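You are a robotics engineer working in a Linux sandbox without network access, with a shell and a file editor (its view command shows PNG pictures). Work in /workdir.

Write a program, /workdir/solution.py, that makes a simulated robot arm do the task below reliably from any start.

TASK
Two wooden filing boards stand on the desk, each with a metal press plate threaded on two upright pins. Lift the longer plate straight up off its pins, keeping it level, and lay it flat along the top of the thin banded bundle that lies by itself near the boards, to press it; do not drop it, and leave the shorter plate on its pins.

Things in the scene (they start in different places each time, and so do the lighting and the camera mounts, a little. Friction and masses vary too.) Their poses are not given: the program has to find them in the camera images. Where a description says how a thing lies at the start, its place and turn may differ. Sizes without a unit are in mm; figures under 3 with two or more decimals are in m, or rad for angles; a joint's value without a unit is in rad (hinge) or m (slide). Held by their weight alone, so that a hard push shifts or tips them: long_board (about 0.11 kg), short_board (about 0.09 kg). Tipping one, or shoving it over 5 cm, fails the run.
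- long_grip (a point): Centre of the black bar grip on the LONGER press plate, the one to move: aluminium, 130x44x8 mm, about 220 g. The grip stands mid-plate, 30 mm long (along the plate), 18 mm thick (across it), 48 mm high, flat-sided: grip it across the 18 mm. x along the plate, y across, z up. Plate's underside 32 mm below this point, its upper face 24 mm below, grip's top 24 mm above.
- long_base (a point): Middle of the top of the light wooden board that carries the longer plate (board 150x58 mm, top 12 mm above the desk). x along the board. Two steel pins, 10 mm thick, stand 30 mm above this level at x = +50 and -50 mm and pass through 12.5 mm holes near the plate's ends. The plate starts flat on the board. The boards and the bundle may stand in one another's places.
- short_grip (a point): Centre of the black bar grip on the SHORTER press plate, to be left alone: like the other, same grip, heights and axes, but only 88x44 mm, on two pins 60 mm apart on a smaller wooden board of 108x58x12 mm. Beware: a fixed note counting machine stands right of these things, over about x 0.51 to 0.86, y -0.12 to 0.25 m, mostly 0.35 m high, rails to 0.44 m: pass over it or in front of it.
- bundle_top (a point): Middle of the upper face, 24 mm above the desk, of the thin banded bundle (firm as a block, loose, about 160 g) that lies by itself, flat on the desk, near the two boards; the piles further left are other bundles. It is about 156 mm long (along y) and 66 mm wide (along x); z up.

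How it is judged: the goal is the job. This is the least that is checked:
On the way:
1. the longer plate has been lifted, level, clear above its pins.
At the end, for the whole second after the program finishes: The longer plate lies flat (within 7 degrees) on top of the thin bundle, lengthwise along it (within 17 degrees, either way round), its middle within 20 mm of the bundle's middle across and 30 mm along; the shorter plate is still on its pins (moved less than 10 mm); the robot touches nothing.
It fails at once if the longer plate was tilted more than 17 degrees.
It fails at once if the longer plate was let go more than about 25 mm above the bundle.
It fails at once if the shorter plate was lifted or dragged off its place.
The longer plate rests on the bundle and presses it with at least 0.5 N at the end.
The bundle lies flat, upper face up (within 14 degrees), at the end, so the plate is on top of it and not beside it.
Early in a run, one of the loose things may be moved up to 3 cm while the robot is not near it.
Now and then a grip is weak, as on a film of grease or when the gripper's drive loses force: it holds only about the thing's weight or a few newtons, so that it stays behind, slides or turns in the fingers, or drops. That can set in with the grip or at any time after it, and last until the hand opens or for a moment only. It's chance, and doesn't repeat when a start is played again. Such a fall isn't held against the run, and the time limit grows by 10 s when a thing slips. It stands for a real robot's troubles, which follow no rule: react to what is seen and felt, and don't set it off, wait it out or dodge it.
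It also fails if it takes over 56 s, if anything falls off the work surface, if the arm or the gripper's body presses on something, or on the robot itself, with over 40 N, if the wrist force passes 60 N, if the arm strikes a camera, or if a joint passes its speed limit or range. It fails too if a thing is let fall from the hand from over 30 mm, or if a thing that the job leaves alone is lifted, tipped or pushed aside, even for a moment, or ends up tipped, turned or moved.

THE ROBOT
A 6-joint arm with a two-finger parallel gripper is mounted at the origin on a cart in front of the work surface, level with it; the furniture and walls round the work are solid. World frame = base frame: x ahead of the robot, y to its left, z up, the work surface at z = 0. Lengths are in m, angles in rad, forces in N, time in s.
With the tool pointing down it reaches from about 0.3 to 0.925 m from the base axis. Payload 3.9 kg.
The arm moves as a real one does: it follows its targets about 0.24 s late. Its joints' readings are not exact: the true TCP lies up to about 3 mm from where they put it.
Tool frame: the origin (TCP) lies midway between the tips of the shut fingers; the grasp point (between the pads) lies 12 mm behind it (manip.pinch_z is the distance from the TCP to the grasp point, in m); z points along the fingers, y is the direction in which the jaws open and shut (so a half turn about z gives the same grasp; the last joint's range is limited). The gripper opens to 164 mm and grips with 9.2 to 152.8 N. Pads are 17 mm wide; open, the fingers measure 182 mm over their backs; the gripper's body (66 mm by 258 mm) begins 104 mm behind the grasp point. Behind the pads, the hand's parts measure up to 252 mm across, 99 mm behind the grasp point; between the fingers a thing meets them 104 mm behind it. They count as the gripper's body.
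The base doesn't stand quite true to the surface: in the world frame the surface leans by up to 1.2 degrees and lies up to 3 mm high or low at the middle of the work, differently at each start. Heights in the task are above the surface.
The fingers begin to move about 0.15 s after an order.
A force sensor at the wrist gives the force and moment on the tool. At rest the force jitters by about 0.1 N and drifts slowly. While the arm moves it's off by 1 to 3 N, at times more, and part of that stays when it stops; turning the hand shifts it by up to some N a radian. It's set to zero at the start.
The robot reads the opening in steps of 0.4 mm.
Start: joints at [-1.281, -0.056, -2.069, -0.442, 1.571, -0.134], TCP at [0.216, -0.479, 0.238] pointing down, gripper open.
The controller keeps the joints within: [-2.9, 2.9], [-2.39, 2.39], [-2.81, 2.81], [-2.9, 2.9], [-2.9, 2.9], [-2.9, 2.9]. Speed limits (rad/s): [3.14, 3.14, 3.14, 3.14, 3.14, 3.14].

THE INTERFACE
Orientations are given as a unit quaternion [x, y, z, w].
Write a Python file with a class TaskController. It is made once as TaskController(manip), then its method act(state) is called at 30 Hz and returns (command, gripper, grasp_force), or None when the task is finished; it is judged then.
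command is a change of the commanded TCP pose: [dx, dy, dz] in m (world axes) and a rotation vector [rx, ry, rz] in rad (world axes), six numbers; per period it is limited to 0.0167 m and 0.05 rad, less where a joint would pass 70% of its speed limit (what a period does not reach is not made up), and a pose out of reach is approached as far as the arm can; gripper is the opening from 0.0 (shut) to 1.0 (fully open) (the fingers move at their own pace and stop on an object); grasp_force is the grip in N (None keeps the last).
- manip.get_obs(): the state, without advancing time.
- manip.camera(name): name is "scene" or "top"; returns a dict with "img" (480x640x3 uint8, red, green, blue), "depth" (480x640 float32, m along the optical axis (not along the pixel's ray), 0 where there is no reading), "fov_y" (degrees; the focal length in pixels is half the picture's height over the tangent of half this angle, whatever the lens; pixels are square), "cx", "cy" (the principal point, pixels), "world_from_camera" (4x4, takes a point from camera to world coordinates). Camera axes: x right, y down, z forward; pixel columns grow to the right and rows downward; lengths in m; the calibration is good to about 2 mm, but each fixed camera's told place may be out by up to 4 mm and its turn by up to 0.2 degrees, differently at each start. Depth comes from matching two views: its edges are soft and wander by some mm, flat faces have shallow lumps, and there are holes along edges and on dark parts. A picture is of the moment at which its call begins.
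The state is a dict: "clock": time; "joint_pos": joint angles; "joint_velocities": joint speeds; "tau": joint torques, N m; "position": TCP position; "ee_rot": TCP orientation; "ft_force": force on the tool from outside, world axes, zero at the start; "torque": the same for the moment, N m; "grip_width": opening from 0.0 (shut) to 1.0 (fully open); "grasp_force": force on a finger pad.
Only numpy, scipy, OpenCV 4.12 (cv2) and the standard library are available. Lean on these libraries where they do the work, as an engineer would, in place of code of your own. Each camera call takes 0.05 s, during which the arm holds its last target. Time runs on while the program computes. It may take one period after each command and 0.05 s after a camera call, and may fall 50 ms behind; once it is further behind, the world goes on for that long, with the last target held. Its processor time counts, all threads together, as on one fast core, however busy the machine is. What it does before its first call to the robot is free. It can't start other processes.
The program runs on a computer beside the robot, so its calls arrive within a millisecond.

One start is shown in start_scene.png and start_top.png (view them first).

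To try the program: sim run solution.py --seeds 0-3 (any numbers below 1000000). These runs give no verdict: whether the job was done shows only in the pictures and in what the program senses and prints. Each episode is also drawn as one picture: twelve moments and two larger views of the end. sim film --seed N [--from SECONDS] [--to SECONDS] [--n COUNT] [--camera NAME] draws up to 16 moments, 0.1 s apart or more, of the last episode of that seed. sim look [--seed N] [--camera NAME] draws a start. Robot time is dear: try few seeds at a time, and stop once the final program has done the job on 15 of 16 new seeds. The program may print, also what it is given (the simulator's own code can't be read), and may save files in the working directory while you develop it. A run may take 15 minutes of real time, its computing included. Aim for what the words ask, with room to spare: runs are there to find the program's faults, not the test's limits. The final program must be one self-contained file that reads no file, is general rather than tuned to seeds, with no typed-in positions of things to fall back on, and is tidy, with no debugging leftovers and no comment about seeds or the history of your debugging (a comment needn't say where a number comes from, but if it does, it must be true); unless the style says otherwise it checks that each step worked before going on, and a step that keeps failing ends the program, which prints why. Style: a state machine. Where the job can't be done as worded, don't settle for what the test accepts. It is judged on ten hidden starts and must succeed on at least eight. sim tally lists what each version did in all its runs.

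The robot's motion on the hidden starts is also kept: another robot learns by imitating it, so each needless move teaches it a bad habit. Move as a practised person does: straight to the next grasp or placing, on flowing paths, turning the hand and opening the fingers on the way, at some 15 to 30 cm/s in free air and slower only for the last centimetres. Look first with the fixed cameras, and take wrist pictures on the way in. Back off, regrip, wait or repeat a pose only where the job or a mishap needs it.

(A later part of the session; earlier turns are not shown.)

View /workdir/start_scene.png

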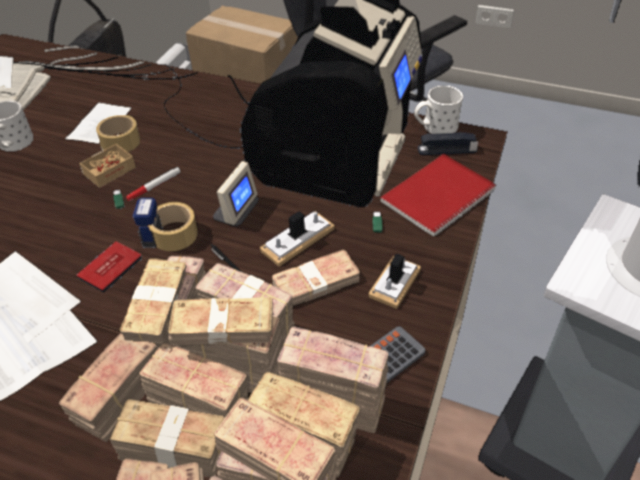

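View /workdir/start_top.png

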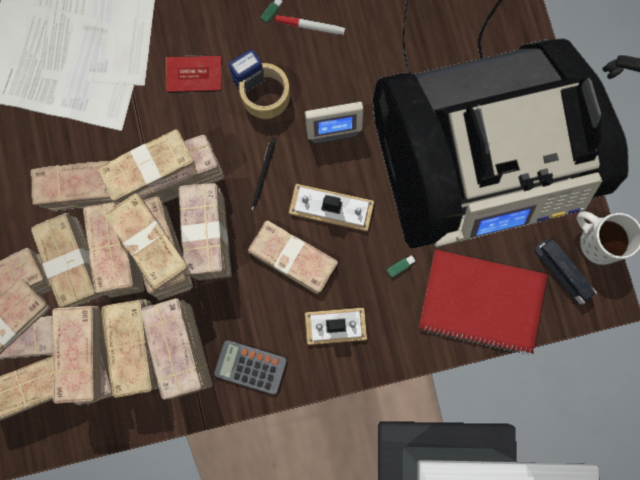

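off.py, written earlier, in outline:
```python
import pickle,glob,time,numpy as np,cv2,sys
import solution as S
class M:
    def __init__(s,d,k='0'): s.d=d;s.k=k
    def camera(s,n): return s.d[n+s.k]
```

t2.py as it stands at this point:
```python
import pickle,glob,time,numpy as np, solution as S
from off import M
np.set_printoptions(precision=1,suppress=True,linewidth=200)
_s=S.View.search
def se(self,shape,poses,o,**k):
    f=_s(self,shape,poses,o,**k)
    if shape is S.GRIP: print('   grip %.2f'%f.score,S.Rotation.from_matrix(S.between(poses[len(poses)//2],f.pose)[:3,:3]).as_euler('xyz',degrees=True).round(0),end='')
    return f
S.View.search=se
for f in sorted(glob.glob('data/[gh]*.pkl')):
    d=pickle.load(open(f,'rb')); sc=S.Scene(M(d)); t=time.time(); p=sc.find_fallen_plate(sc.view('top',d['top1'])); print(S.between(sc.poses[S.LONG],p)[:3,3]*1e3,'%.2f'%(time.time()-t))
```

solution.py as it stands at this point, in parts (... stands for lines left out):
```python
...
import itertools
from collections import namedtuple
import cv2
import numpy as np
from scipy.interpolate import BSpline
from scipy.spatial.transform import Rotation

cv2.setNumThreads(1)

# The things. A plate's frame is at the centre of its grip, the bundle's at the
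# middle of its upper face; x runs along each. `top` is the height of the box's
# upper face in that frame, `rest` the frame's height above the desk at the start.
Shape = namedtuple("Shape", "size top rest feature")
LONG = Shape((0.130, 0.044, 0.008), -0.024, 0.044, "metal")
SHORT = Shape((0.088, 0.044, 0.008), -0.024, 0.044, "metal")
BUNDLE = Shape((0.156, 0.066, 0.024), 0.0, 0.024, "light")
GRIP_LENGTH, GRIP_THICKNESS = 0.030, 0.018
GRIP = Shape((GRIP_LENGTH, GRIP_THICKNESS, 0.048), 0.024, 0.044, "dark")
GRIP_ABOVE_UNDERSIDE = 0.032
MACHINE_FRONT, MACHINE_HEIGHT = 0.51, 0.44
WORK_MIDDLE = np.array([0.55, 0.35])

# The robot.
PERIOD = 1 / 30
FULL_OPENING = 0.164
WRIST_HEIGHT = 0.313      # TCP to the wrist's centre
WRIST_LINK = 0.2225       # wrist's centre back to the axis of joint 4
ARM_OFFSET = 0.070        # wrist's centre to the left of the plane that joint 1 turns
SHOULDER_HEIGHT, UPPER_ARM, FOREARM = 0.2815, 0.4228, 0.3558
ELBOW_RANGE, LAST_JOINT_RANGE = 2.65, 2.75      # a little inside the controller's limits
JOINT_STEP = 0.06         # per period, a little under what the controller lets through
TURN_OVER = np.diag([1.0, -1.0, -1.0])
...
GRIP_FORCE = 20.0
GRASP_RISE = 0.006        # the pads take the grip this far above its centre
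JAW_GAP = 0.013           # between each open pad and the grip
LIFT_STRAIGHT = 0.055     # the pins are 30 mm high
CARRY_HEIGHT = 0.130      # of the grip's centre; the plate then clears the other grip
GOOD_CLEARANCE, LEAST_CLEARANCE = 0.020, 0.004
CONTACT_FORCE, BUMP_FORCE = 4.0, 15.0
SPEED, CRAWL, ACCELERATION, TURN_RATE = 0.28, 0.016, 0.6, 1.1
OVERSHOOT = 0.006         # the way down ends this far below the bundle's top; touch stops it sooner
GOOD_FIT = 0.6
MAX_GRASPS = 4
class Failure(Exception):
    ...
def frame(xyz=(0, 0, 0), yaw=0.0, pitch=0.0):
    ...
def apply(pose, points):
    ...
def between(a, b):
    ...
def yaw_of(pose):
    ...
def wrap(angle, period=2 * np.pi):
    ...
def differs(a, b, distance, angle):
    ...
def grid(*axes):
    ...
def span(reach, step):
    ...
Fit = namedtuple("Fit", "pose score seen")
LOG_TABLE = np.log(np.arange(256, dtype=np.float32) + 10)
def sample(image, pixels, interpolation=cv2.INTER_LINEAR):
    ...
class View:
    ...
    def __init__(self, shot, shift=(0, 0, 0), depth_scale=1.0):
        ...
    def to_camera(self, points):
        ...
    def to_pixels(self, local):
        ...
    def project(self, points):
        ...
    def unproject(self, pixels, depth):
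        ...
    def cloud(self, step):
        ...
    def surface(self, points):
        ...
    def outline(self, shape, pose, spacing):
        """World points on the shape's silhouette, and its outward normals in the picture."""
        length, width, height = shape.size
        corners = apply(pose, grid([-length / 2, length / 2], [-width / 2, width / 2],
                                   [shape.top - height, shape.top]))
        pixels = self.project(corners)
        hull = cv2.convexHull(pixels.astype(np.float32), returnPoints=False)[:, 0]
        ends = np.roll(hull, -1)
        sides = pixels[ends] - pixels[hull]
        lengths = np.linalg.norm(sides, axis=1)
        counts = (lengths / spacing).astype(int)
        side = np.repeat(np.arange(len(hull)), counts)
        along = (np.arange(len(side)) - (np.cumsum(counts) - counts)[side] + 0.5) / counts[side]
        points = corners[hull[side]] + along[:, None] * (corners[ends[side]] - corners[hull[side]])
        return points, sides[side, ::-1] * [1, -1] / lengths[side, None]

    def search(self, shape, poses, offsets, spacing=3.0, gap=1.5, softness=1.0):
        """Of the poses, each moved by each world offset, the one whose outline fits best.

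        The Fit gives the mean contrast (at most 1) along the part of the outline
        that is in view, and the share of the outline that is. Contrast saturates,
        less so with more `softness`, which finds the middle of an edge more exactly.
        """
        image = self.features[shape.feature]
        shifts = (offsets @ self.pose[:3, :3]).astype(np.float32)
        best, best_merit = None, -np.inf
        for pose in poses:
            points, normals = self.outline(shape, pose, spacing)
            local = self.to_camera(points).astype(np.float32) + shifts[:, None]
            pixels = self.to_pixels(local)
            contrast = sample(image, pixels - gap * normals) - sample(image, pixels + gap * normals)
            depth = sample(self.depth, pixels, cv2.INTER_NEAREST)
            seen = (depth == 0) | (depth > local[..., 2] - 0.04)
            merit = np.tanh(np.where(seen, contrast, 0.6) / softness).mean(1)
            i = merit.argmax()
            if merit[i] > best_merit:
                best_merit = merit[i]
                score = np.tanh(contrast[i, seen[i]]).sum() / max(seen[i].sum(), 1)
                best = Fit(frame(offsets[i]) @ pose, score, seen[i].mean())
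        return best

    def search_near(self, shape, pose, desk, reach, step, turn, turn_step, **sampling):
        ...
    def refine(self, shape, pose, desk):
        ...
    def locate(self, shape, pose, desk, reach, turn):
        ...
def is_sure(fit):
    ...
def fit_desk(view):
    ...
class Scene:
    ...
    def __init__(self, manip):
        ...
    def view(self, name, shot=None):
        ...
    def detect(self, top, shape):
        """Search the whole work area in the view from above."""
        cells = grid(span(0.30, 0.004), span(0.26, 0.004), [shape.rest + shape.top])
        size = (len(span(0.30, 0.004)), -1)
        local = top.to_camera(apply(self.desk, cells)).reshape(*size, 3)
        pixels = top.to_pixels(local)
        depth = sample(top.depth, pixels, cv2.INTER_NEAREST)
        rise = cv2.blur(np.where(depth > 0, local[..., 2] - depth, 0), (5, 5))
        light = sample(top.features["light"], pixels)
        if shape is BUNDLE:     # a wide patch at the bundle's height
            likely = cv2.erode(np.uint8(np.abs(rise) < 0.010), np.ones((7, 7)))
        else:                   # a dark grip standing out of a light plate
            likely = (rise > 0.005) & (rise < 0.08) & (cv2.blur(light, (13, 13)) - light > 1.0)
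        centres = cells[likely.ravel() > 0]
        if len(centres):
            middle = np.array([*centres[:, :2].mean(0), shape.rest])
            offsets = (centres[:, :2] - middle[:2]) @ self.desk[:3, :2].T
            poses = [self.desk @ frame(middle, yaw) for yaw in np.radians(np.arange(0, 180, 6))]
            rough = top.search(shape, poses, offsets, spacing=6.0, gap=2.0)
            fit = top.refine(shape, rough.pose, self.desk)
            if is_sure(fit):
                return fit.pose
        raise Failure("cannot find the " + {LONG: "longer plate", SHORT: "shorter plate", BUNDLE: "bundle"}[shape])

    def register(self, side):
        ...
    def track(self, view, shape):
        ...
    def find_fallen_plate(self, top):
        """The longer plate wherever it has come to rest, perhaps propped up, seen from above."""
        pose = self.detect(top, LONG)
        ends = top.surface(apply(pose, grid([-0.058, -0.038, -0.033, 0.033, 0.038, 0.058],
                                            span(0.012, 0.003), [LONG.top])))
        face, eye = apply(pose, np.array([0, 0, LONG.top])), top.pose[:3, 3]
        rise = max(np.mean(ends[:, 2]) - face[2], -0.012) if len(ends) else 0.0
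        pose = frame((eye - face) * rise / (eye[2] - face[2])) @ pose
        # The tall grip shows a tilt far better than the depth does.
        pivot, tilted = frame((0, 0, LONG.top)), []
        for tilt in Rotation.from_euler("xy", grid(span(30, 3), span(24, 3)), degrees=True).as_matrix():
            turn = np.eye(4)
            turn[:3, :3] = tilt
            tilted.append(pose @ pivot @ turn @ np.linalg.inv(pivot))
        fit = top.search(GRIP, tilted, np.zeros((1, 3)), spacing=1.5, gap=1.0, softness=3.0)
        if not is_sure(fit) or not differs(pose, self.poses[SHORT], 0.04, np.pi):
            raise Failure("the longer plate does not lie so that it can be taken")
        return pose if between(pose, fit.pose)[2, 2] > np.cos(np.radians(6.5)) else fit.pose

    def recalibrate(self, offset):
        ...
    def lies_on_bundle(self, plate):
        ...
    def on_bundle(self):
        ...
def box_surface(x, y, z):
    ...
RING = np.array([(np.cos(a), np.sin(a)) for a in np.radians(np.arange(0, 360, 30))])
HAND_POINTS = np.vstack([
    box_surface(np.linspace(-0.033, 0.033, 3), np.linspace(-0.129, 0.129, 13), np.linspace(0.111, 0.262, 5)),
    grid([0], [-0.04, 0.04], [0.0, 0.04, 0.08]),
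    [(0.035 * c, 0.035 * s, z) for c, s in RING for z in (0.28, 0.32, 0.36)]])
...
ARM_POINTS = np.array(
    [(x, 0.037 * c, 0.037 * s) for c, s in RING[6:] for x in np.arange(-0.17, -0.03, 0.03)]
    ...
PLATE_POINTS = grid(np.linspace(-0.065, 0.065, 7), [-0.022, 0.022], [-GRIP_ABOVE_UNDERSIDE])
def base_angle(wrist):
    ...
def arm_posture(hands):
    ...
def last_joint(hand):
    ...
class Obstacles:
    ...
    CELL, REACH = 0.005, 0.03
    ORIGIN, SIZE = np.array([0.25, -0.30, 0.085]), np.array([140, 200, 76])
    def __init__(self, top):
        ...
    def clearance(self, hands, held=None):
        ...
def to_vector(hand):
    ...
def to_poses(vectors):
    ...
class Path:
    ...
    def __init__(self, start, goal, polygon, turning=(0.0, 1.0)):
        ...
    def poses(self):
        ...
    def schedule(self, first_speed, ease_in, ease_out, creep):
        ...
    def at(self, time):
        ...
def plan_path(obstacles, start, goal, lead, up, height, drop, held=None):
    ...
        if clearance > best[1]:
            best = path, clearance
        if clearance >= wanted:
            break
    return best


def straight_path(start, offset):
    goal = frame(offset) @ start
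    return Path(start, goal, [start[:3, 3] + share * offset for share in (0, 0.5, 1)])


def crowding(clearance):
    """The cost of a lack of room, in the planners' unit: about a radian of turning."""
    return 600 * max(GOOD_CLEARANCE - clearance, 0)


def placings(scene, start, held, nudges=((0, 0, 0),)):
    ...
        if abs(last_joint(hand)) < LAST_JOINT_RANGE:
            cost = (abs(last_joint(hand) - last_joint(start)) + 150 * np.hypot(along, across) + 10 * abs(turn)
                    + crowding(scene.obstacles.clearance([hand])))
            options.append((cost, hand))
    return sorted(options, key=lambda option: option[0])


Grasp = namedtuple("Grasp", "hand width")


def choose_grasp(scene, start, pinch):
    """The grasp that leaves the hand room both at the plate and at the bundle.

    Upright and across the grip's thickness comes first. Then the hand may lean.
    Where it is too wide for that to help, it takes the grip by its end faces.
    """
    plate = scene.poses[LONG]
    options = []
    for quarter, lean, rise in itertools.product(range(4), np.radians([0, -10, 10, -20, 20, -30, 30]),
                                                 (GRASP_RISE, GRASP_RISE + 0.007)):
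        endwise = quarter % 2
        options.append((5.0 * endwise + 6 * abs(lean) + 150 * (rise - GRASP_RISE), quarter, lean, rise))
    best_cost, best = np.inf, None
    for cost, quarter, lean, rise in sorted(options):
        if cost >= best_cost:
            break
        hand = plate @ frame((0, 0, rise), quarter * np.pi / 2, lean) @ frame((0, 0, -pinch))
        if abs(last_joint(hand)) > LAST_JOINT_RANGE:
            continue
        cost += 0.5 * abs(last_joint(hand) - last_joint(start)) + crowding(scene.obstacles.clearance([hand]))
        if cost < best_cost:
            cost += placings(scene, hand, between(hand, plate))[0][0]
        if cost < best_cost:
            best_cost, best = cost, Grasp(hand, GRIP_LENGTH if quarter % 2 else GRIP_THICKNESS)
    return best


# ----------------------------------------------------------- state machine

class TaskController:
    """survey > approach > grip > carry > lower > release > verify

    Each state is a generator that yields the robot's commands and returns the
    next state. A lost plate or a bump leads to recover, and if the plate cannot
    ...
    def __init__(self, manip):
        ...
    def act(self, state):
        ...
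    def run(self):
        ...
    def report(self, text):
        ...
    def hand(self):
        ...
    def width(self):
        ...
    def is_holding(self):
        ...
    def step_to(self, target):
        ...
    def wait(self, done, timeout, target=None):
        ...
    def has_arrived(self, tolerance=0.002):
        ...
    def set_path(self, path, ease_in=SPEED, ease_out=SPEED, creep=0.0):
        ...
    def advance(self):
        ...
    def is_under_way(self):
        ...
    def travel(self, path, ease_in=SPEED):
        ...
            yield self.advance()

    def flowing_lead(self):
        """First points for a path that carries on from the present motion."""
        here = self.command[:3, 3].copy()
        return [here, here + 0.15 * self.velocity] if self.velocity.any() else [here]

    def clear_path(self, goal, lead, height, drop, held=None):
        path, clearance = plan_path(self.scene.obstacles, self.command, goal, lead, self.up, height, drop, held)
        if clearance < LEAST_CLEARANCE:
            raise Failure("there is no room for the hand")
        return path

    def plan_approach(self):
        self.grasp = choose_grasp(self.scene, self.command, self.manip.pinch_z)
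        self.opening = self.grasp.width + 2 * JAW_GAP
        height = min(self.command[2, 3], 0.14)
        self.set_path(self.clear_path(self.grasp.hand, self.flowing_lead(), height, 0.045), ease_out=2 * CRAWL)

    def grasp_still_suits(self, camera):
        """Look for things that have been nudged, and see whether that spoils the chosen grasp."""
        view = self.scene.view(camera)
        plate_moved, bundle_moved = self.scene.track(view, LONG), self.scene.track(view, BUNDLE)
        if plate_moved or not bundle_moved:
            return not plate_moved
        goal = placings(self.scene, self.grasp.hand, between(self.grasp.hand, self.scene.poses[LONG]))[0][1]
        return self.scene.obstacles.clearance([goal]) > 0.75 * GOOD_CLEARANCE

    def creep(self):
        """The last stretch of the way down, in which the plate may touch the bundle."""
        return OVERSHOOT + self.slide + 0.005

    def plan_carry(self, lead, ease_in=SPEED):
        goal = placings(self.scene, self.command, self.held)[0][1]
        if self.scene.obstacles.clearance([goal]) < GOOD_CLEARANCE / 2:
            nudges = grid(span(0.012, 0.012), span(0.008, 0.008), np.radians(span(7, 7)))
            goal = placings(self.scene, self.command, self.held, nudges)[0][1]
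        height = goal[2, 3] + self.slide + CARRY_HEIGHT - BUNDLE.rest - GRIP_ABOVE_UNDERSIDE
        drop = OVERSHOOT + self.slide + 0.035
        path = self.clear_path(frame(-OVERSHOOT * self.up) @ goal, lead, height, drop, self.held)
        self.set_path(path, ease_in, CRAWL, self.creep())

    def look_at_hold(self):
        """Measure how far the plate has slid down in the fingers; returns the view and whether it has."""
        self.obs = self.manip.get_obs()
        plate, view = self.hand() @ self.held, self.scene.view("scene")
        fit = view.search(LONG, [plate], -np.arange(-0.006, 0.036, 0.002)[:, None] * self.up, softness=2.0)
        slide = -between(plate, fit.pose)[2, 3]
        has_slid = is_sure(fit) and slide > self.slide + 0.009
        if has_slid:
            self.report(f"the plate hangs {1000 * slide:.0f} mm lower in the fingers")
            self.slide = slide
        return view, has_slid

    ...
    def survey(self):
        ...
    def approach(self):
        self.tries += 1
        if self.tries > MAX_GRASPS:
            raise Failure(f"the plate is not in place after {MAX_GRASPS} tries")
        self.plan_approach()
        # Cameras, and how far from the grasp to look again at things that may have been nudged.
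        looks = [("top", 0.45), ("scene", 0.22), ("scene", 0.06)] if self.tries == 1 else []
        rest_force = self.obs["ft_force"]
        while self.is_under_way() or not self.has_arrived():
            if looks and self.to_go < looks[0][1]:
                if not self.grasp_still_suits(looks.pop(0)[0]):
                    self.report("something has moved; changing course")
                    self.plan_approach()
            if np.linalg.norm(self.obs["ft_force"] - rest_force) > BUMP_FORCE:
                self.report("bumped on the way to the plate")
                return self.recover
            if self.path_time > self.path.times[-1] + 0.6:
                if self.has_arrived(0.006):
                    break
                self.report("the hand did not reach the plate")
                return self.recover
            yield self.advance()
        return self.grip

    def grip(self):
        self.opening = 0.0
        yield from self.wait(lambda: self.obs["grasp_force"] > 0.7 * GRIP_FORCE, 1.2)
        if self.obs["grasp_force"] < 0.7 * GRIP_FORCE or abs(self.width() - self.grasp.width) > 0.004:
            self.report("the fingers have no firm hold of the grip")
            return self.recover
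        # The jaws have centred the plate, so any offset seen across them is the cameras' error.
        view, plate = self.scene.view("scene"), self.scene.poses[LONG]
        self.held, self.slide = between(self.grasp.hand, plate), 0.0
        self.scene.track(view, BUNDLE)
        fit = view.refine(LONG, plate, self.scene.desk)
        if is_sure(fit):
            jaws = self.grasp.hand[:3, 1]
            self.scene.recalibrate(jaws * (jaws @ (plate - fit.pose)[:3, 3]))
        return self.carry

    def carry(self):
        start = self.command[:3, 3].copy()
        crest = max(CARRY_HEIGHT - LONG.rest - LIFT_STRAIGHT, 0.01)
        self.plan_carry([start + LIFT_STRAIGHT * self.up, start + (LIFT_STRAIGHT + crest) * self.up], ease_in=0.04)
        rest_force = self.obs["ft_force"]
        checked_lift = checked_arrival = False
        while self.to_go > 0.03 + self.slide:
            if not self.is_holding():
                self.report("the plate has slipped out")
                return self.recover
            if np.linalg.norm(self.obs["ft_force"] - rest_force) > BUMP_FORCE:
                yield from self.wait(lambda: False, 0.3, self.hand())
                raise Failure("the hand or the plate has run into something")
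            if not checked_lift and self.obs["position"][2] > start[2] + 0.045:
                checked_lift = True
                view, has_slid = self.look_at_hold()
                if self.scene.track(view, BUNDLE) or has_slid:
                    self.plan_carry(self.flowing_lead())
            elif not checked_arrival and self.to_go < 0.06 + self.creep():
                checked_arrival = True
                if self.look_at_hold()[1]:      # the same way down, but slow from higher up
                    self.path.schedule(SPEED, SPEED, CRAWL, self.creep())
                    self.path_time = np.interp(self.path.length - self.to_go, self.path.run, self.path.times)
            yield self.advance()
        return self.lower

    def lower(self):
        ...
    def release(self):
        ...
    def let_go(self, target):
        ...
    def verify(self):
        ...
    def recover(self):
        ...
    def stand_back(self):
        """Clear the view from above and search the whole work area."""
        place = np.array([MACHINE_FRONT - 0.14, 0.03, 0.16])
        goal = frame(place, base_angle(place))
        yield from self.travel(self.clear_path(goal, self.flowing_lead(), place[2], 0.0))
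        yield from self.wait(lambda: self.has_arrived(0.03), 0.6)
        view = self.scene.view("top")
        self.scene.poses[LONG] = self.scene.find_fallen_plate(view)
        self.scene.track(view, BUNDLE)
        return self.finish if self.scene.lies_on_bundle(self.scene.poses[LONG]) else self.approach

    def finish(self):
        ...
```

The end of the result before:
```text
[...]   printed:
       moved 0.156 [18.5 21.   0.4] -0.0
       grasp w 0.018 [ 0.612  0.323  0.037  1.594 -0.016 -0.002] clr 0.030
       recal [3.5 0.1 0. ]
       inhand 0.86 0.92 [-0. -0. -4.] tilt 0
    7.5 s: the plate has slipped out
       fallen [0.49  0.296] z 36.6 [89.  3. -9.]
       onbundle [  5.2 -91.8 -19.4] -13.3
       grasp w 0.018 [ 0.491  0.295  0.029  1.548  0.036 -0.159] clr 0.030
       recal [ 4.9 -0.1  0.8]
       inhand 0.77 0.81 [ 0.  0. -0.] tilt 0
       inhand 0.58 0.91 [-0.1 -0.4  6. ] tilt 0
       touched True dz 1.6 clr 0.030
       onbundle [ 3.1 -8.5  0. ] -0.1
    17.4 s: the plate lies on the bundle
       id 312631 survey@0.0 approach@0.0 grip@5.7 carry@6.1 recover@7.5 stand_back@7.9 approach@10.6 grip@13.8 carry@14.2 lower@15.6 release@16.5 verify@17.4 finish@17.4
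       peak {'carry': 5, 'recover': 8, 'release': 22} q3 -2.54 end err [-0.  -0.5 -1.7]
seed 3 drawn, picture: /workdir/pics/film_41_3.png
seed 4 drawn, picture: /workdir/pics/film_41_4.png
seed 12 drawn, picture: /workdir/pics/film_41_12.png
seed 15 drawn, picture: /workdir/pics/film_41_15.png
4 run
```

```bash
cd /workdir; python3 - <<'E'
import pickle,numpy as np,cv2
a=[];b=[]
for i in ('312153','357246','302489','312631'):
    log,sh=pickle.load(open('data/r%s.pkl'%i,'rb'))
    k=max(j for j,s in enumerate(sh) if s[0]=='top')
    a.append(cv2.resize(sh[k][2]['img'][170:350,240:420,::-1],None,fx=3,fy=3,interpolation=cv2.INTER_CUBIC))
    b.append(cv2.resize(sh[k-1][2]['img'][160:340,270:450,::-1],None,fx=3,fy=3,interpolation=cv2.INTER_CUBIC))
cv2.imwrite('pics/sh.png',np.vstack([np.hstack(a),np.hstack(b)]))
E
```

View /workdir/pics/sh.png

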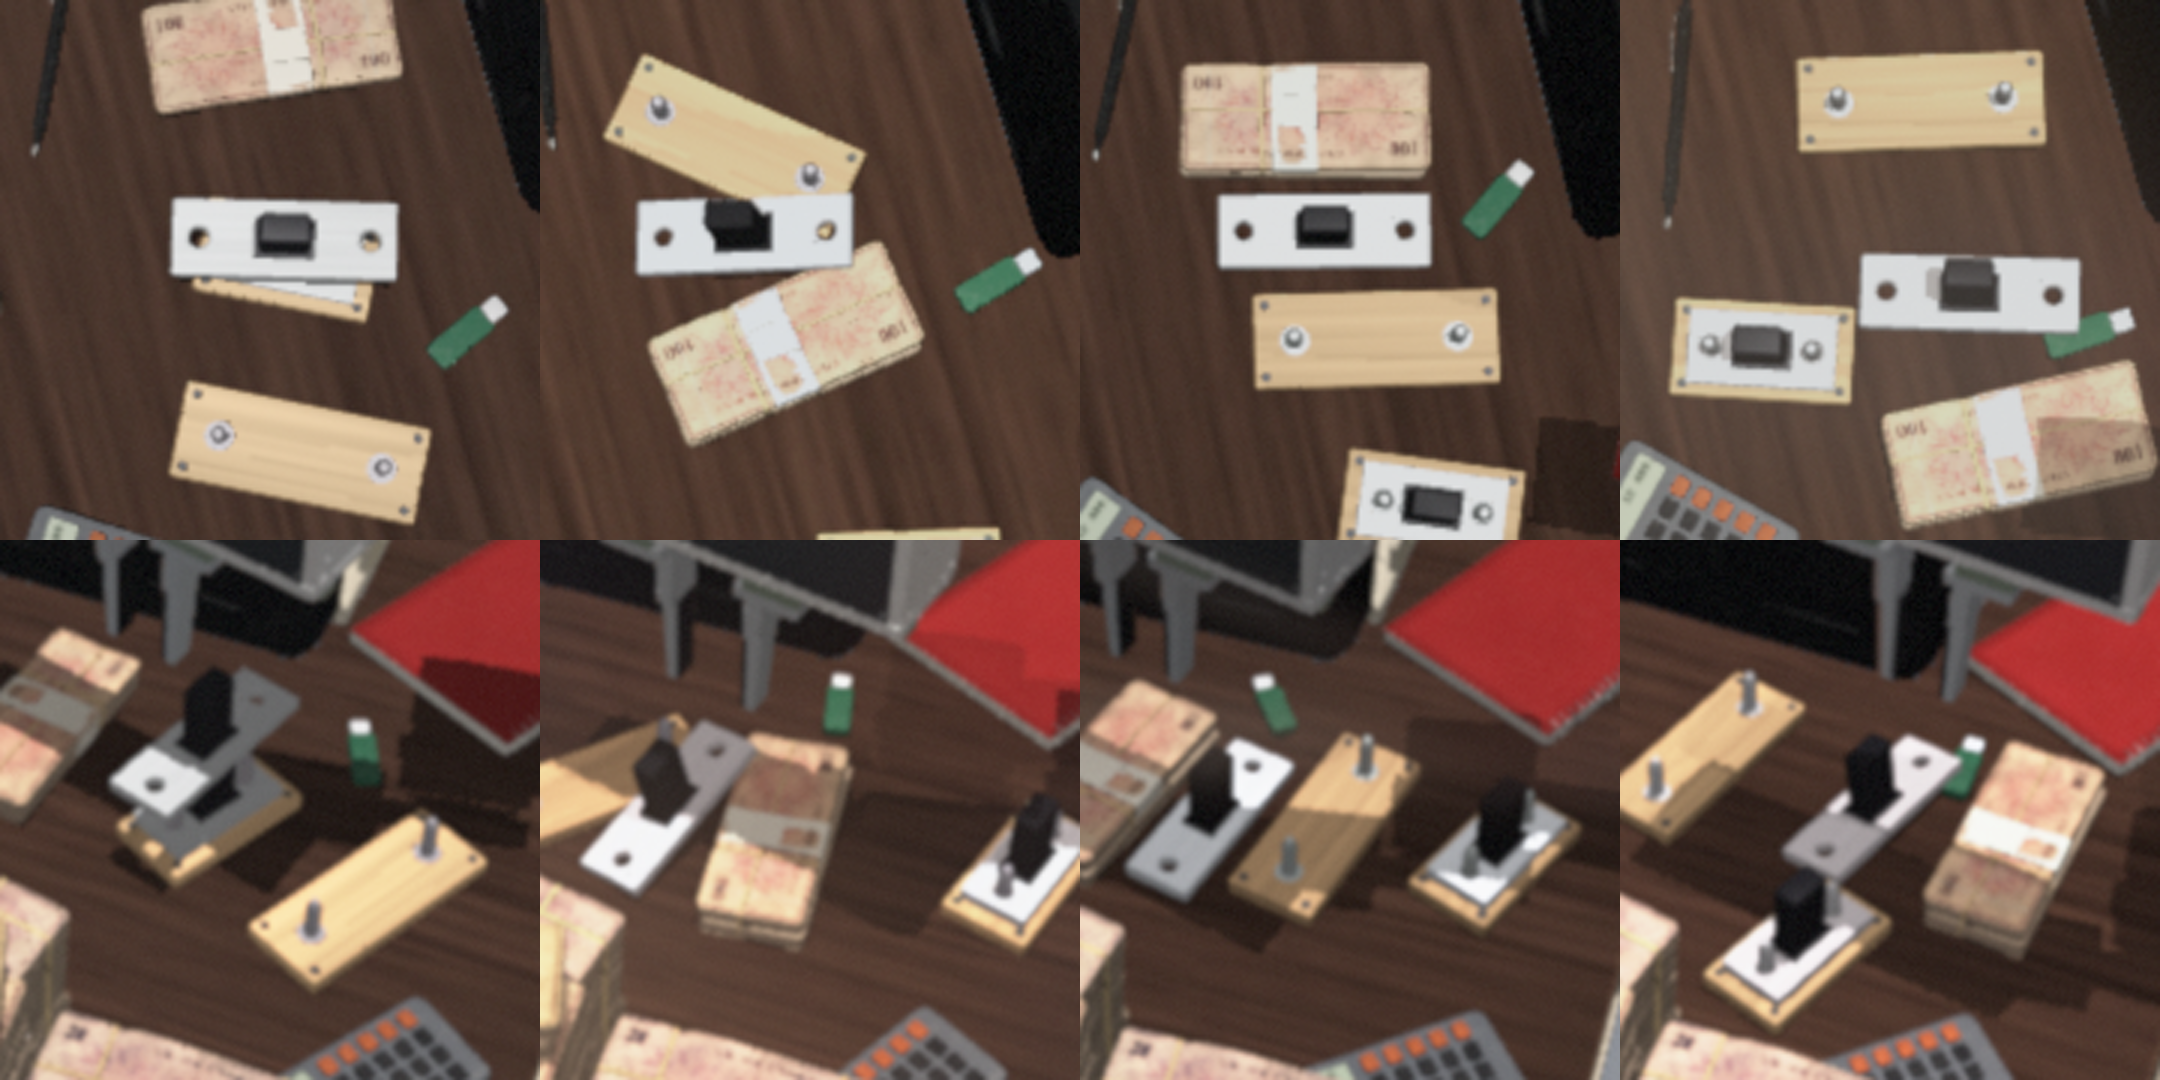

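```bash
cd /workdir; cat > t3.py <<'E'
import pickle,glob,time,numpy as np,cv2, solution as S
from off import M
np.set_printoptions(precision=1,suppress=True,linewidth=200)
_s=S.View.search; ims=[]
def se(self,shape,poses,o,**k):
    f=_s(self,shape,poses,o,**k)
    if shape is S.GRIP:
        mid=poses[len(poses)//2]
        print('   grip %.2f %.2f'%f[1:],S.Rotation.from_matrix(S.between(mid,f.pose)[:3,:3]).as_euler('xyz',degrees=True).round(0),'z %.1f'%(S.between(sc.desk,mid)[2,3]*1e3))
        u,v=self.project(mid[:3,3]).astype(int); im=cv2.resize(img[v-20:v+20,u-20:u+20,::-1],None,fx=8,fy=8,interpolation=cv2.INTER_CUBIC)
        for p,c in((mid,(0,255,0)),(f.pose,(0,0,255))):
            for q in self.project(self.outline(shape,p,1.5)[0]): cv2.circle(im,tuple(((q-[u-20,v-20]+.5)*8).astype(int)),2,c,-1)
        ims.append(im)
    return f
S.View.search=se
cases=[]
for i in ('312153','357246','302489','312631'):
    log,sh=pickle.load(open('data/r%s.pkl'%i,'rb')); k=max(j for j,s in enumerate(sh) if s[0]=='top')
    cases.append({'top0':sh[0][2],'scene0':sh[1][2],'top1':sh[k][2]})
cases+=[pickle.load(open(f,'rb')) for f in sorted(glob.glob('data/[gh]*.pkl'))]
for d in cases:
    sc=S.Scene(M(d)); img=d['top1']['img']
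    try: sc.find_fallen_plate(sc.view('top',d['top1']))
    except S.Failure as f: print(f)
cv2.imwrite('pics/sh.png',np.vstack([np.hstack(ims[i:i+5]) for i in range(0,20,5)]))
E
python3 t3.py
```

View /workdir/pics/sh.png

```text
   grip 0.86 1.00 [-3. -9.  0.] z 90.3
   grip 0.92 1.00 [ 3.  9. -0.] z 43.9
   grip 0.96 1.00 [-3. -3.  0.] z 32.0
   grip 0.78 0.82 [-9.  3.  0.] z 36.9
   grip 0.89 1.00 [-3.  0. -0.] z 43.9
   grip 0.95 1.00 [-3. -3.  0.] z 42.5
   grip 0.90 1.00 [0. 6. 0.] z 43.5
   grip 0.97 1.00 [-0.  0. -0.] z 41.8
   grip 0.91 1.00 [-3.  0. -0.] z 43.2
   grip 0.94 1.00 [-3.  0. -0.] z 43.3
   grip 0.91 0.77 [-12.  -3.   0.] z 42.7
   grip 0.97 1.00 [-3.  0. -0.] z 44.9
   grip 0.86 1.00 [-3.  0.  0.] z 42.7
   grip 0.94 1.00 [ 0.  0. -0.] z 41.3
   grip 0.93 1.00 [-6.  3.  0.] z 44.4
   grip 0.90 1.00 [-3.  0.  0.] z 44.6
   grip 0.88 1.00 [-3.  0.  0.] z 43.6
   grip 0.92 1.00 [-3.  0.  0.] z 43.1
   grip 0.92 1.00 [-3.  6.  0.] z 47.6
   grip 0.94 1.00 [-0.  0.  0.] z 42.9
```

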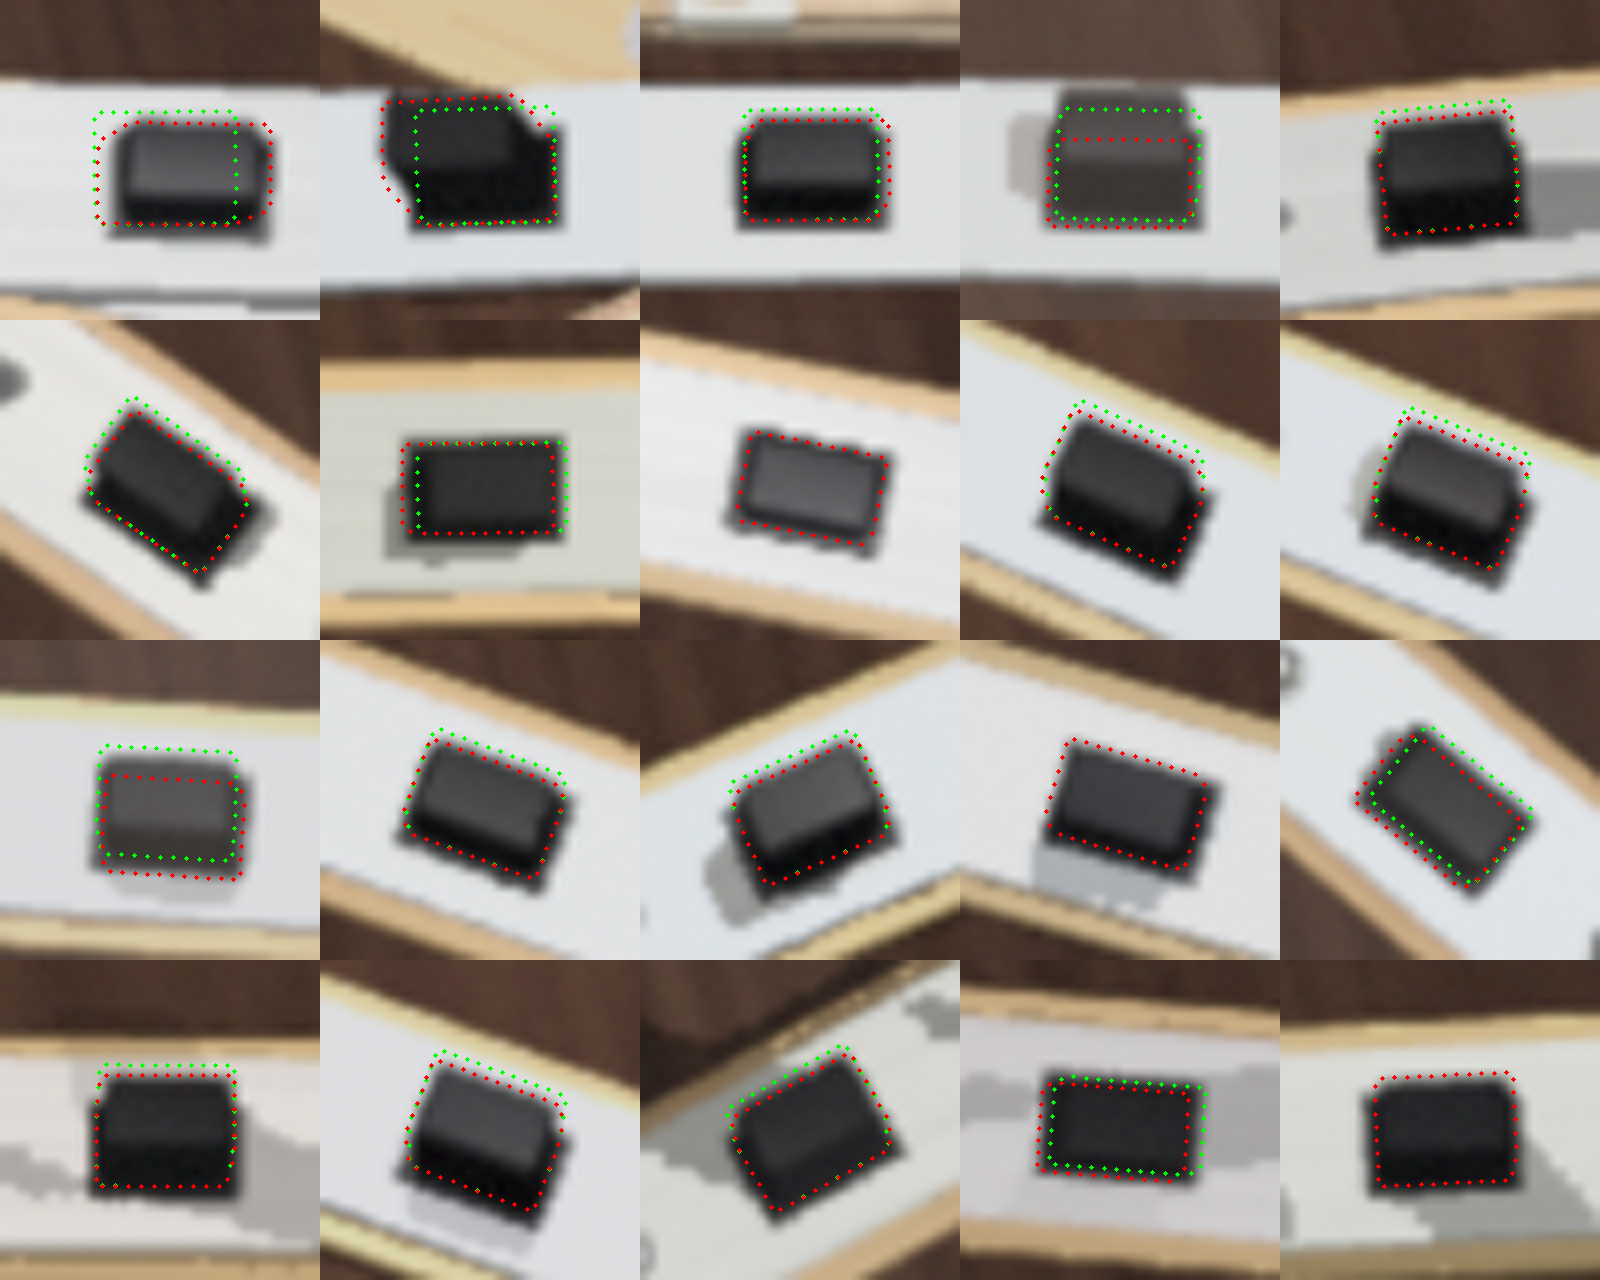

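```bash
cd /workdir; python3 - <<'E'
exec(open('ed.py').read())
rep('''# upper face in that frame, `rest` the frame's height above the desk at the start.
Shape = namedtuple("Shape", "size top rest feature")''','''# upper face in that frame, `rest` the frame's height above the desk at the start,
# `feature` the picture that shows its edges, `flare` its foot's size over its top's.
Shape = namedtuple("Shape", "size top rest feature flare", defaults=[1.0])''')
rep('''GRIP = Shape((GRIP_LENGTH, GRIP_THICKNESS, 0.048), 0.024, 0.044, "dark")''','''GRIP = Shape((GRIP_LENGTH, GRIP_THICKNESS, 0.045), 0.021, 0.044, "dark", 1.18)      # its top is rounded''')
rep('''        corners = apply(pose, grid([-length / 2, length / 2], [-width / 2, width / 2],
                                   [shape.top - height, shape.top]))
''','''        corners = grid([-length / 2, length / 2], [-width / 2, width / 2], [shape.top - height, shape.top])
        corners[::2, :2] *= shape.flare
        corners = apply(pose, corners)
''')
rep("gap=1.5, softness=1.0):","gap=1.5, softness=1.0, cover=0.04):")
rep('''more exactly.
''','''more exactly.
        A point is hidden where the depth picture shows something `cover` nearer.
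''')
rep("local[..., 2] - 0.04)","local[..., 2] - cover)")
rep("gap=1.0, softness=3.0)","gap=1.0, softness=3.0, cover=np.inf)")
block("        ends = top.surface(","        # The tall grip",'''        for _ in range(2):
            ends = top.surface(apply(pose, grid([-0.040, -0.035, 0.035, 0.040], span(0.009, 0.003), [LONG.top])))
            face, eye = apply(pose, np.array([0, 0, LONG.top])), top.pose[:3, 3]
            rise = np.mean(ends[:, 2]) - face[2] if len(ends) else 0.0
            rise = max(rise, LONG.size[2] - apply(np.linalg.inv(self.desk), face)[2])
            pose = top.refine(LONG, frame((eye - face) * rise / (eye[2] - face[2])) @ pose, self.desk).pose
''')
rep("        if is_sure(fit):\n            jaws","        if is_sure(fit) and self.tries == 1:\n            jaws")
rep('''        yield from self.travel(self.clear_path(goal, self.flowing_lead(), place[2], 0.0))''','''        here = self.command[:3, 3].copy()
        yield from self.travel(self.clear_path(goal, [here, here + 0.05 * self.up], place[2], 0.0))''')
save()
E
python3 t3.py
```

View /workdir/pics/sh.png

```text
   grip 0.98 1.00 [-3.  0.  0.] z 94.6
   grip 0.90 1.00 [ 3.  9. -0.] z 45.2
   grip 0.99 1.00 [-3.  0.  0.] z 32.3
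   grip 0.88 1.00 [6. 3. 0.] z 36.1
   grip 0.98 1.00 [-3.  0. -0.] z 45.1
   grip 0.99 1.00 [-3. -3.  0.] z 41.7
   grip 0.99 1.00 [ 0.  3. -0.] z 45.7
   grip 0.99 1.00 [-0.  0. -0.] z 39.8
   grip 0.97 1.00 [-3. -3. -0.] z 43.1
   grip 0.97 1.00 [-3.  0. -0.] z 42.4
   grip 0.95 1.00 [-3.  0.  0.] z 43.1
   grip 0.99 1.00 [-3. -3. -0.] z 44.3
   grip 0.97 1.00 [-3.  0.  0.] z 41.8
   grip 0.99 1.00 [-0. -3. -0.] z 41.2
   grip 0.99 1.00 [-6.  0.  0.] z 46.4
   grip 0.98 1.00 [-3.  0.  0.] z 44.5
   grip 0.96 1.00 [-3.  0.  0.] z 42.8
   grip 0.97 1.00 [-3.  0.  0.] z 44.4
   grip 0.99 1.00 [0. 3. 0.] z 47.6
   grip 0.99 1.00 [-0.  0.  0.] z 43.3
```

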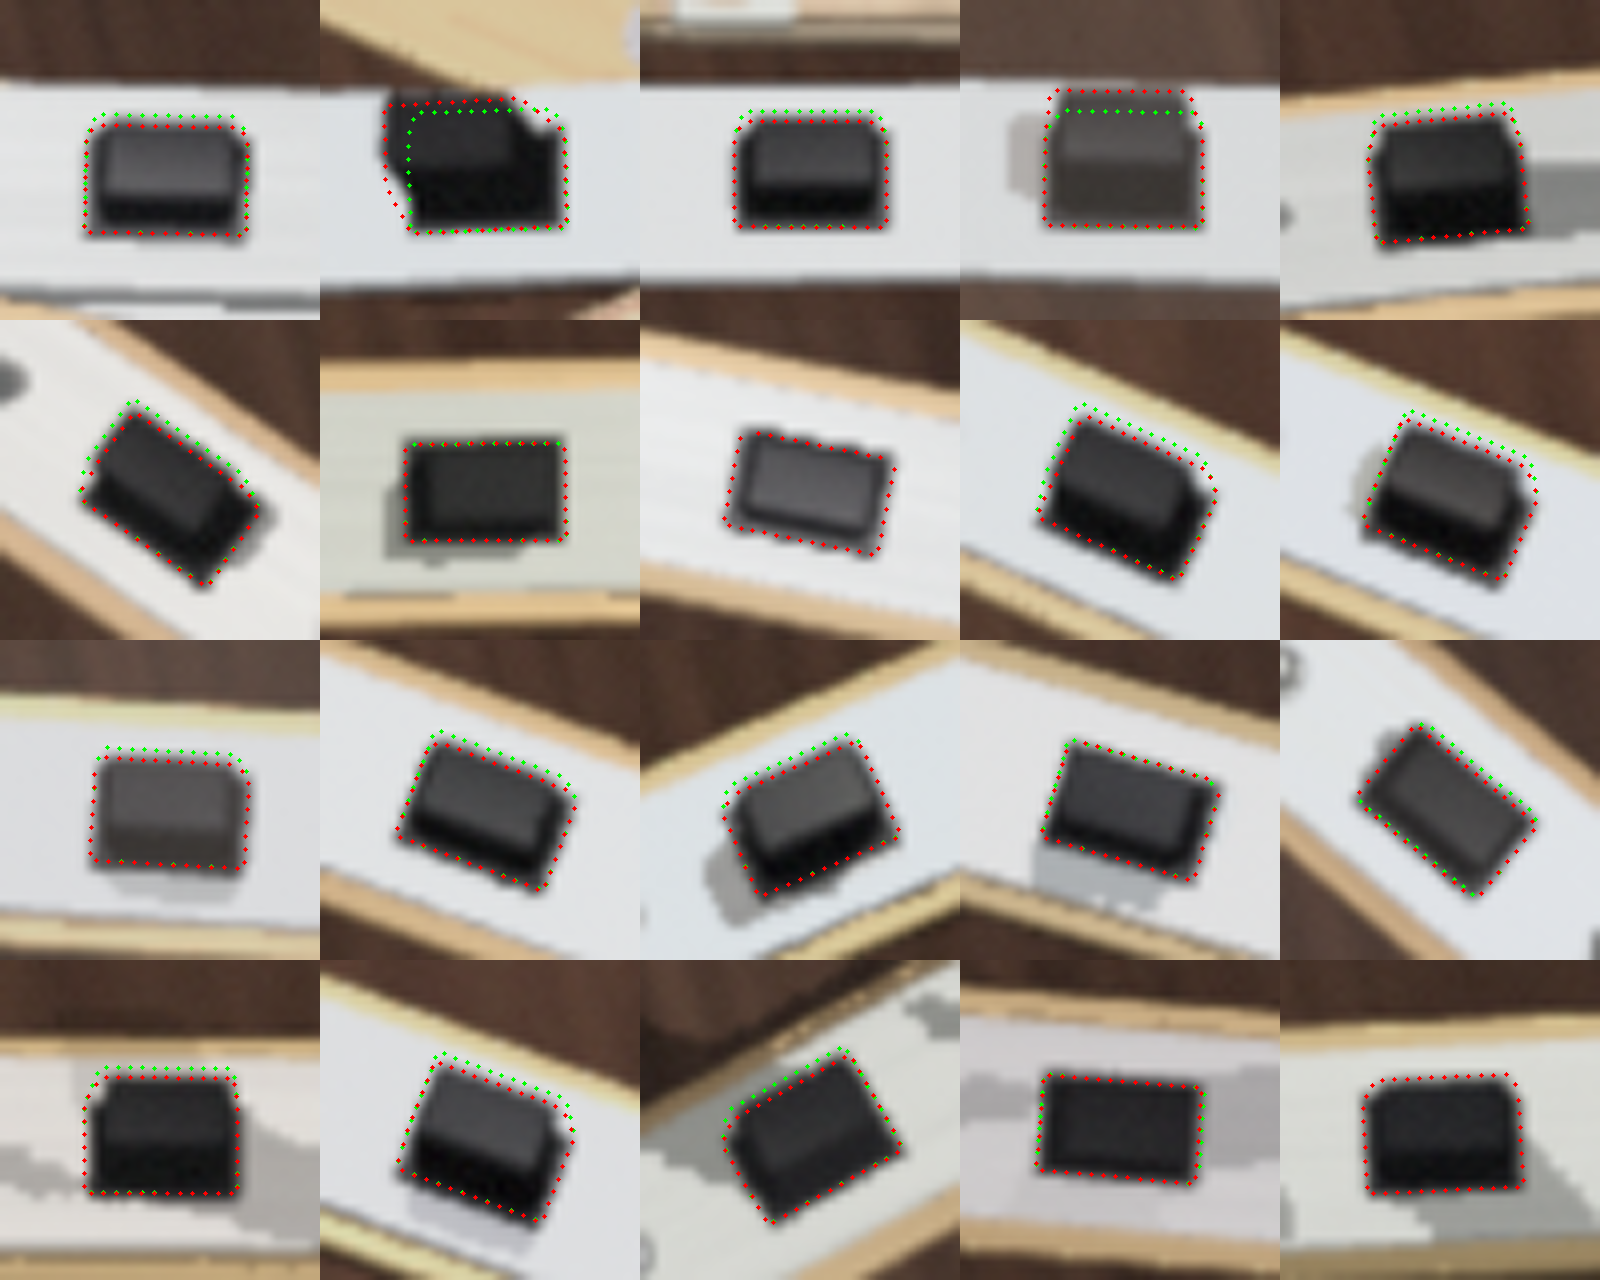

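```bash
cd /workdir; python3 - <<'E'
exec(open('ed.py').read())
rep('''    for quarter, lean, rise in itertools.product(range(4), np.radians([0, -10, 10, -20, 20, -30, 30]),
                                                 (GRASP_RISE, GRASP_RISE + 0.007)):
        endwise = quarter % 2
        options.append((5.0 * endwise + 6 * abs(lean) + 150 * (rise - GRASP_RISE), quarter, lean, rise))
''','''    for quarter, lean in itertools.product(range(4), np.radians([0, -10, 10, -20, 20, -30, 30])):
        endwise = quarter % 2
        for rise in [HIGH_GRASP_RISE] if endwise else [GRASP_RISE, HIGH_GRASP_RISE]:
            options.append((4.0 * endwise + 6 * abs(lean) + 150 * (rise - GRASP_RISE), quarter, lean, rise))
''')
rep('''JAW_GAP =''','''HIGH_GRASP_RISE = 0.012   # or this far, which keeps the fingertips above the pins
JAW_GAP =''')
save()
E
cat > mc.py <<'E'
import pickle,glob,time,numpy as np, solution as S, collections
from off import M
np.set_printoptions(precision=3,suppress=True,linewidth=200)
rng=np.random.default_rng(0); C=collections.Counter(); T=[];TT=[]
for f in sorted(glob.glob('data/[gh]*.pkl'))[::2]:
    d=pickle.load(open(f,'rb')); sc=S.Scene(M(d)); up=sc.desk[:3,2]
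    st=d['st']; start=np.eye(4); start[:3,:3]=S.Rotation.from_quat(st['ee_rot']).as_matrix()@S.TURN_OVER; start[:3,3]=st['position']
    def pick(shape,yaw,far):
        while 1:
            p=S.frame((rng.uniform(.34,far),rng.uniform(.24,.43),shape.rest),yaw)
            c=S.apply(p,S.grid([-.078,0,.078],[-.033,.033],[0]))
            if ((c[:,0]<.50)|(c[:,1]>.195+(c[:,0]-.52)*.27)).all() and (c[:,1]<.49).all(): return p
    for k in range(40):
        a=pick(S.LONG,np.radians(90+rng.uniform(-40,40)),.64); b=pick(S.BUNDLE,rng.uniform(0,np.pi),.68)
        if np.linalg.norm((a-b)[:2,3])<.1: continue
        sc.poses[S.LONG],sc.poses[S.BUNDLE]=a,b
        t=time.process_time(); g=S.choose_grasp(sc,start,.0115); held=S.between(g.hand,a)
        pa,ca=S.plan_path(sc.obstacles,start,g.hand,[start[:3,3]],up,.14,.045); t1=time.process_time()
        pl=S.placings(sc,g.hand,held)[0][1]; s=g.hand[:3,3]+.055*up
        pc,cc=S.plan_path(sc.obstacles,g.hand,S.frame(-.006*up)@pl,[s,s+.03*up],up,pl[2,3]+.074,.041,held); T.append((t1-t,time.process_time()-t1))
        pa.schedule(0,1,.03,0);pc.schedule(0,.04,.016,.011); TT.append((pa.times[-1],pc.times[-1]))
        J=S.arm_posture(S.to_poses(np.vstack([pa.vectors,pc.vectors])))[0]
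        lean=round(abs(np.degrees(S.to_vector(g.hand)[4])),-1); C[(g.width,float(lean))]+=1
        if min(ca,cc)<.014 or abs(J[:,5]).max()>2.8 or J[:,2].min()<-2.7 or pc.times[-1]>4: print(a[:2,3],'%.0f'%np.degrees(S.yaw_of(a)),b[:2,3],'%.0f'%np.degrees(S.yaw_of(b)),g.width,lean,np.array([sc.obstacles.clearance([g.hand]),sc.obstacles.clearance([pl]),ca,cc]),'q6 %.2f q3 %.2f T %.1f'%(abs(J[:,5]).max(),J[:,2].min(),pc.times[-1]))
print(sorted(C.items()),np.percentile(T,[50,90,100],axis=0),np.percentile(TT,[50,90,100],axis=0))
E
OMP_NUM_THREADS=1 python3 mc.py
```

```text
[0.4   0.247] 102 [0.628 0.289] 178 0.03 10.0 [0.03  0.02  0.03  0.014] q6 1.13 q3 -2.46 T 3.3
[0.483 0.351] 92 [0.66  0.345] 139 0.018 10.0 [0.03  0.026 0.022 0.011] q6 1.97 q3 -2.52 T 2.8
[0.542 0.31 ] 89 [0.668 0.339] 8 0.018 0.0 [0.03  0.    0.022 0.   ] q6 1.15 q3 -2.51 T 3.1
[0.38  0.398] 53 [0.674 0.384] 124 0.018 20.0 [0.03  0.03  0.021 0.   ] q6 1.54 q3 -2.65 T 3.8
[0.575 0.331] 128 [0.432 0.248] 35 0.018 20.0 [0.03  0.008 0.025 0.008] q6 1.47 q3 -2.71 T 3.3
[0.431 0.25 ] 122 [0.604 0.301] 163 0.018 0.0 [0.03  0.    0.023 0.   ] q6 1.40 q3 -2.54 T 2.8
[0.406 0.397] 117 [0.671 0.383] 134 0.018 0.0 [0.03  0.014 0.028 0.005] q6 1.91 q3 -2.56 T 3.0
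[0.354 0.259] 91 [0.628 0.321] 50 0.03 20.0 [0.03  0.029 0.03  0.021] q6 1.96 q3 -2.42 T 4.6
[((0.018, 0.0), 128), ((0.018, 10.0), 22), ((0.018, 20.0), 15), ((0.018, 30.0), 8), ((0.03, 0.0), 19), ((0.03, 10.0), 7), ((0.03, 20.0), 3), ((0.03, 30.0), 2)] [[0.04  0.003]
 [0.059 0.003]
 [0.092 0.064]] [[4.319 2.881]
 [5.158 3.335]
 [5.576 4.619]]
```

```bash
cd /workdir; python3 - <<'E'
exec(open('ed.py').read())
rep('''    return 600 * max(GOOD_CLEARANCE - clearance, 0)''','''    lack = max(1 - clearance / GOOD_CLEARANCE, 0)
    return 8 * lack + 30 * lack ** 3''')
block('Grasp = namedtuple("Grasp"',"# ----------------------------------------------------------- state",'''def lift_lead(hand, up):
    """First points of a path that draws the plate straight up off its pins."""
    return [hand[:3, 3] + rise * up for rise in (LIFT_STRAIGHT, CARRY_HEIGHT - LONG.rest)]


def plan_carry(scene, start, held, lead, slide=0.0):
    """The path that takes the held plate to the bundle, and its clearance.

    The plate goes a little off the bundle's middle only if the hand has no room otherwise.
    """
    up = scene.desk[:3, 2]
    options = placings(scene, start, held)
    if not options or scene.obstacles.clearance([options[0][1]]) < GOOD_CLEARANCE / 2:
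        options = placings(scene, start, held, grid(span(0.012, 0.012), span(0.008, 0.008), np.radians(span(7, 7))))
    best = None, -1.0
    for _, goal in options[:2]:
        height = goal[2, 3] + slide + CARRY_HEIGHT - BUNDLE.rest - GRIP_ABOVE_UNDERSIDE
        plan = plan_path(scene.obstacles, start, frame(-OVERSHOOT * up) @ goal, lead, up,
                         height, OVERSHOOT + slide + 0.035, held)
        best = max(best, plan, key=lambda option: option[1])
        if best[1] >= GOOD_CLEARANCE / 2:
            break
    return best


Grasp = namedtuple("Grasp", "hand width")


def choose_grasp(scene, start, pinch):
    """The grasp that leaves the hand room at the plate, at the bundle and on the way.

    Upright and across the grip's thickness comes first. Then the hand may lean.
    Where it is too wide for that to help, it takes the grip by its end faces.
    """
    plate = scene.poses[LONG]
    options = []
    for quarter, lean in itertools.product(range(4), np.radians([0, -10, 10, -20, 20, -30, 30])):
        endwise = quarter % 2
        for rise in [HIGH_GRASP_RISE] if endwise else [GRASP_RISE, HIGH_GRASP_RISE]:
            hand = plate @ frame((0, 0, rise), quarter * np.pi / 2, lean) @ frame((0, 0, -pinch))
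            if abs(last_joint(hand)) < LAST_JOINT_RANGE:
                cost = (4.0 * endwise + 6 * abs(lean) + 150 * (rise - GRASP_RISE)
                        + 0.5 * abs(last_joint(hand) - last_joint(start)))
                options.append((cost, Grasp(hand, GRIP_LENGTH if endwise else GRIP_THICKNESS)))
    best_cost, best = np.inf, None
    ranked = []
    for cost, grasp in sorted(options, key=lambda option: option[0]):
        if ranked and cost > min(option[0] for option in ranked) + 2:
            break
        places = placings(scene, grasp.hand, between(grasp.hand, plate))
        if places:
            ranked.append((cost + crowding(scene.obstacles.clearance([grasp.hand])) + places[0][0], grasp))
    for cost, grasp in sorted(ranked, key=lambda option: option[0])[:4]:
        if cost < best_cost:
            lead = lift_lead(grasp.hand, scene.desk[:3, 2])
            cost += crowding(plan_carry(scene, grasp.hand, between(grasp.hand, plate), lead)[1] + 0.005)
            if cost < best_cost:
                best_cost, best = cost, grasp
    return best


''')
block("    def clear_path(self","    def grasp_still_suits",'''    def plan_approach(self):
        self.grasp = choose_grasp(self.scene, self.command, self.manip.pinch_z)
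        self.opening = self.grasp.width + 2 * JAW_GAP
        plan = plan_path(self.scene.obstacles, self.command, self.grasp.hand, self.flowing_lead(), self.up,
                         height=min(self.command[2, 3], 0.14), drop=0.045)
        self.set_path(clear(*plan), ease_out=2 * CRAWL)

''')
block("    def plan_carry(self","    def look_at_hold",'''    def plan_carry(self, lead, ease_in=SPEED):
        plan = plan_carry(self.scene, self.command, self.held, lead, self.slide)
        self.set_path(clear(*plan), ease_in, CRAWL, self.creep())

''')
rep('''def straight_path(''','''def clear(path, clearance):
    if clearance < LEAST_CLEARANCE:
        raise Failure("there is no room for the hand")
    return path


def straight_path(''')
block("        start = self.command[:3, 3].copy()\n        crest","        rest_force = self.obs[\"ft_force\"]\n        checked",'''        start_height = self.command[2, 3]
        self.plan_carry(lift_lead(self.command, self.up), ease_in=0.04)
''')
rep("> start[2] + 0.045","> start_height + 0.045")
rep('''        yield from self.travel(self.clear_path(goal, [here, here + 0.05 * self.up], place[2], 0.0))''','''        plan = plan_path(self.scene.obstacles, self.command, goal, [here, here + 0.05 * self.up], self.up,
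                         height=place[2], drop=0.0)
        yield from self.travel(clear(*plan))''')
save()
s=open('mc.py').read()
s=s.replace("pc,cc=S.plan_path(sc.obstacles,g.hand,S.frame(-.006*up)@pl,[s,s+.03*up],up,pl[2,3]+.074,.041,held)","pc,cc=S.plan_carry(sc,g.hand,held,S.lift_lead(g.hand,up))")
open('mc.py','w').write(s)
E
OMP_NUM_THREADS=1 python3 mc.py
```

```text
[0.4   0.247] 102 [0.628 0.289] 178 0.03 10.0 [0.03  0.02  0.03  0.014] q6 1.13 q3 -2.46 T 3.3
[0.483 0.351] 92 [0.66  0.345] 139 0.018 10.0 [0.03  0.026 0.022 0.011] q6 1.97 q3 -2.52 T 2.8
[0.542 0.31 ] 89 [0.668 0.339] 8 0.03 30.0 [0.007 0.015 0.007 0.   ] q6 2.04 q3 -2.58 T 3.1
[0.38  0.398] 53 [0.674 0.384] 124 0.018 20.0 [0.03  0.03  0.021 0.   ] q6 1.54 q3 -2.65 T 3.8
[0.575 0.331] 128 [0.432 0.248] 35 0.03 30.0 [0.016 0.03  0.011 0.016] q6 1.49 q3 -2.51 T 3.3
[0.431 0.25 ] 122 [0.604 0.301] 163 0.03 20.0 [0.008 0.02  0.008 0.008] q6 2.36 q3 -2.71 T 4.0
[0.406 0.397] 117 [0.671 0.383] 134 0.018 0.0 [0.03  0.014 0.028 0.005] q6 1.91 q3 -2.56 T 3.0
[0.354 0.259] 91 [0.628 0.321] 50 0.03 20.0 [0.03  0.029 0.03  0.021] q6 1.96 q3 -2.42 T 4.6
[((0.018, 0.0), 126), ((0.018, 10.0), 23), ((0.018, 20.0), 13), ((0.018, 30.0), 8), ((0.03, 0.0), 20), ((0.03, 10.0), 6), ((0.03, 20.0), 4), ((0.03, 30.0), 4)] [[0.06  0.004]
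 [0.078 0.004]
 [0.128 0.05 ]] [[4.319 2.882]
 [5.158 3.332]
 [5.576 4.616]]
```

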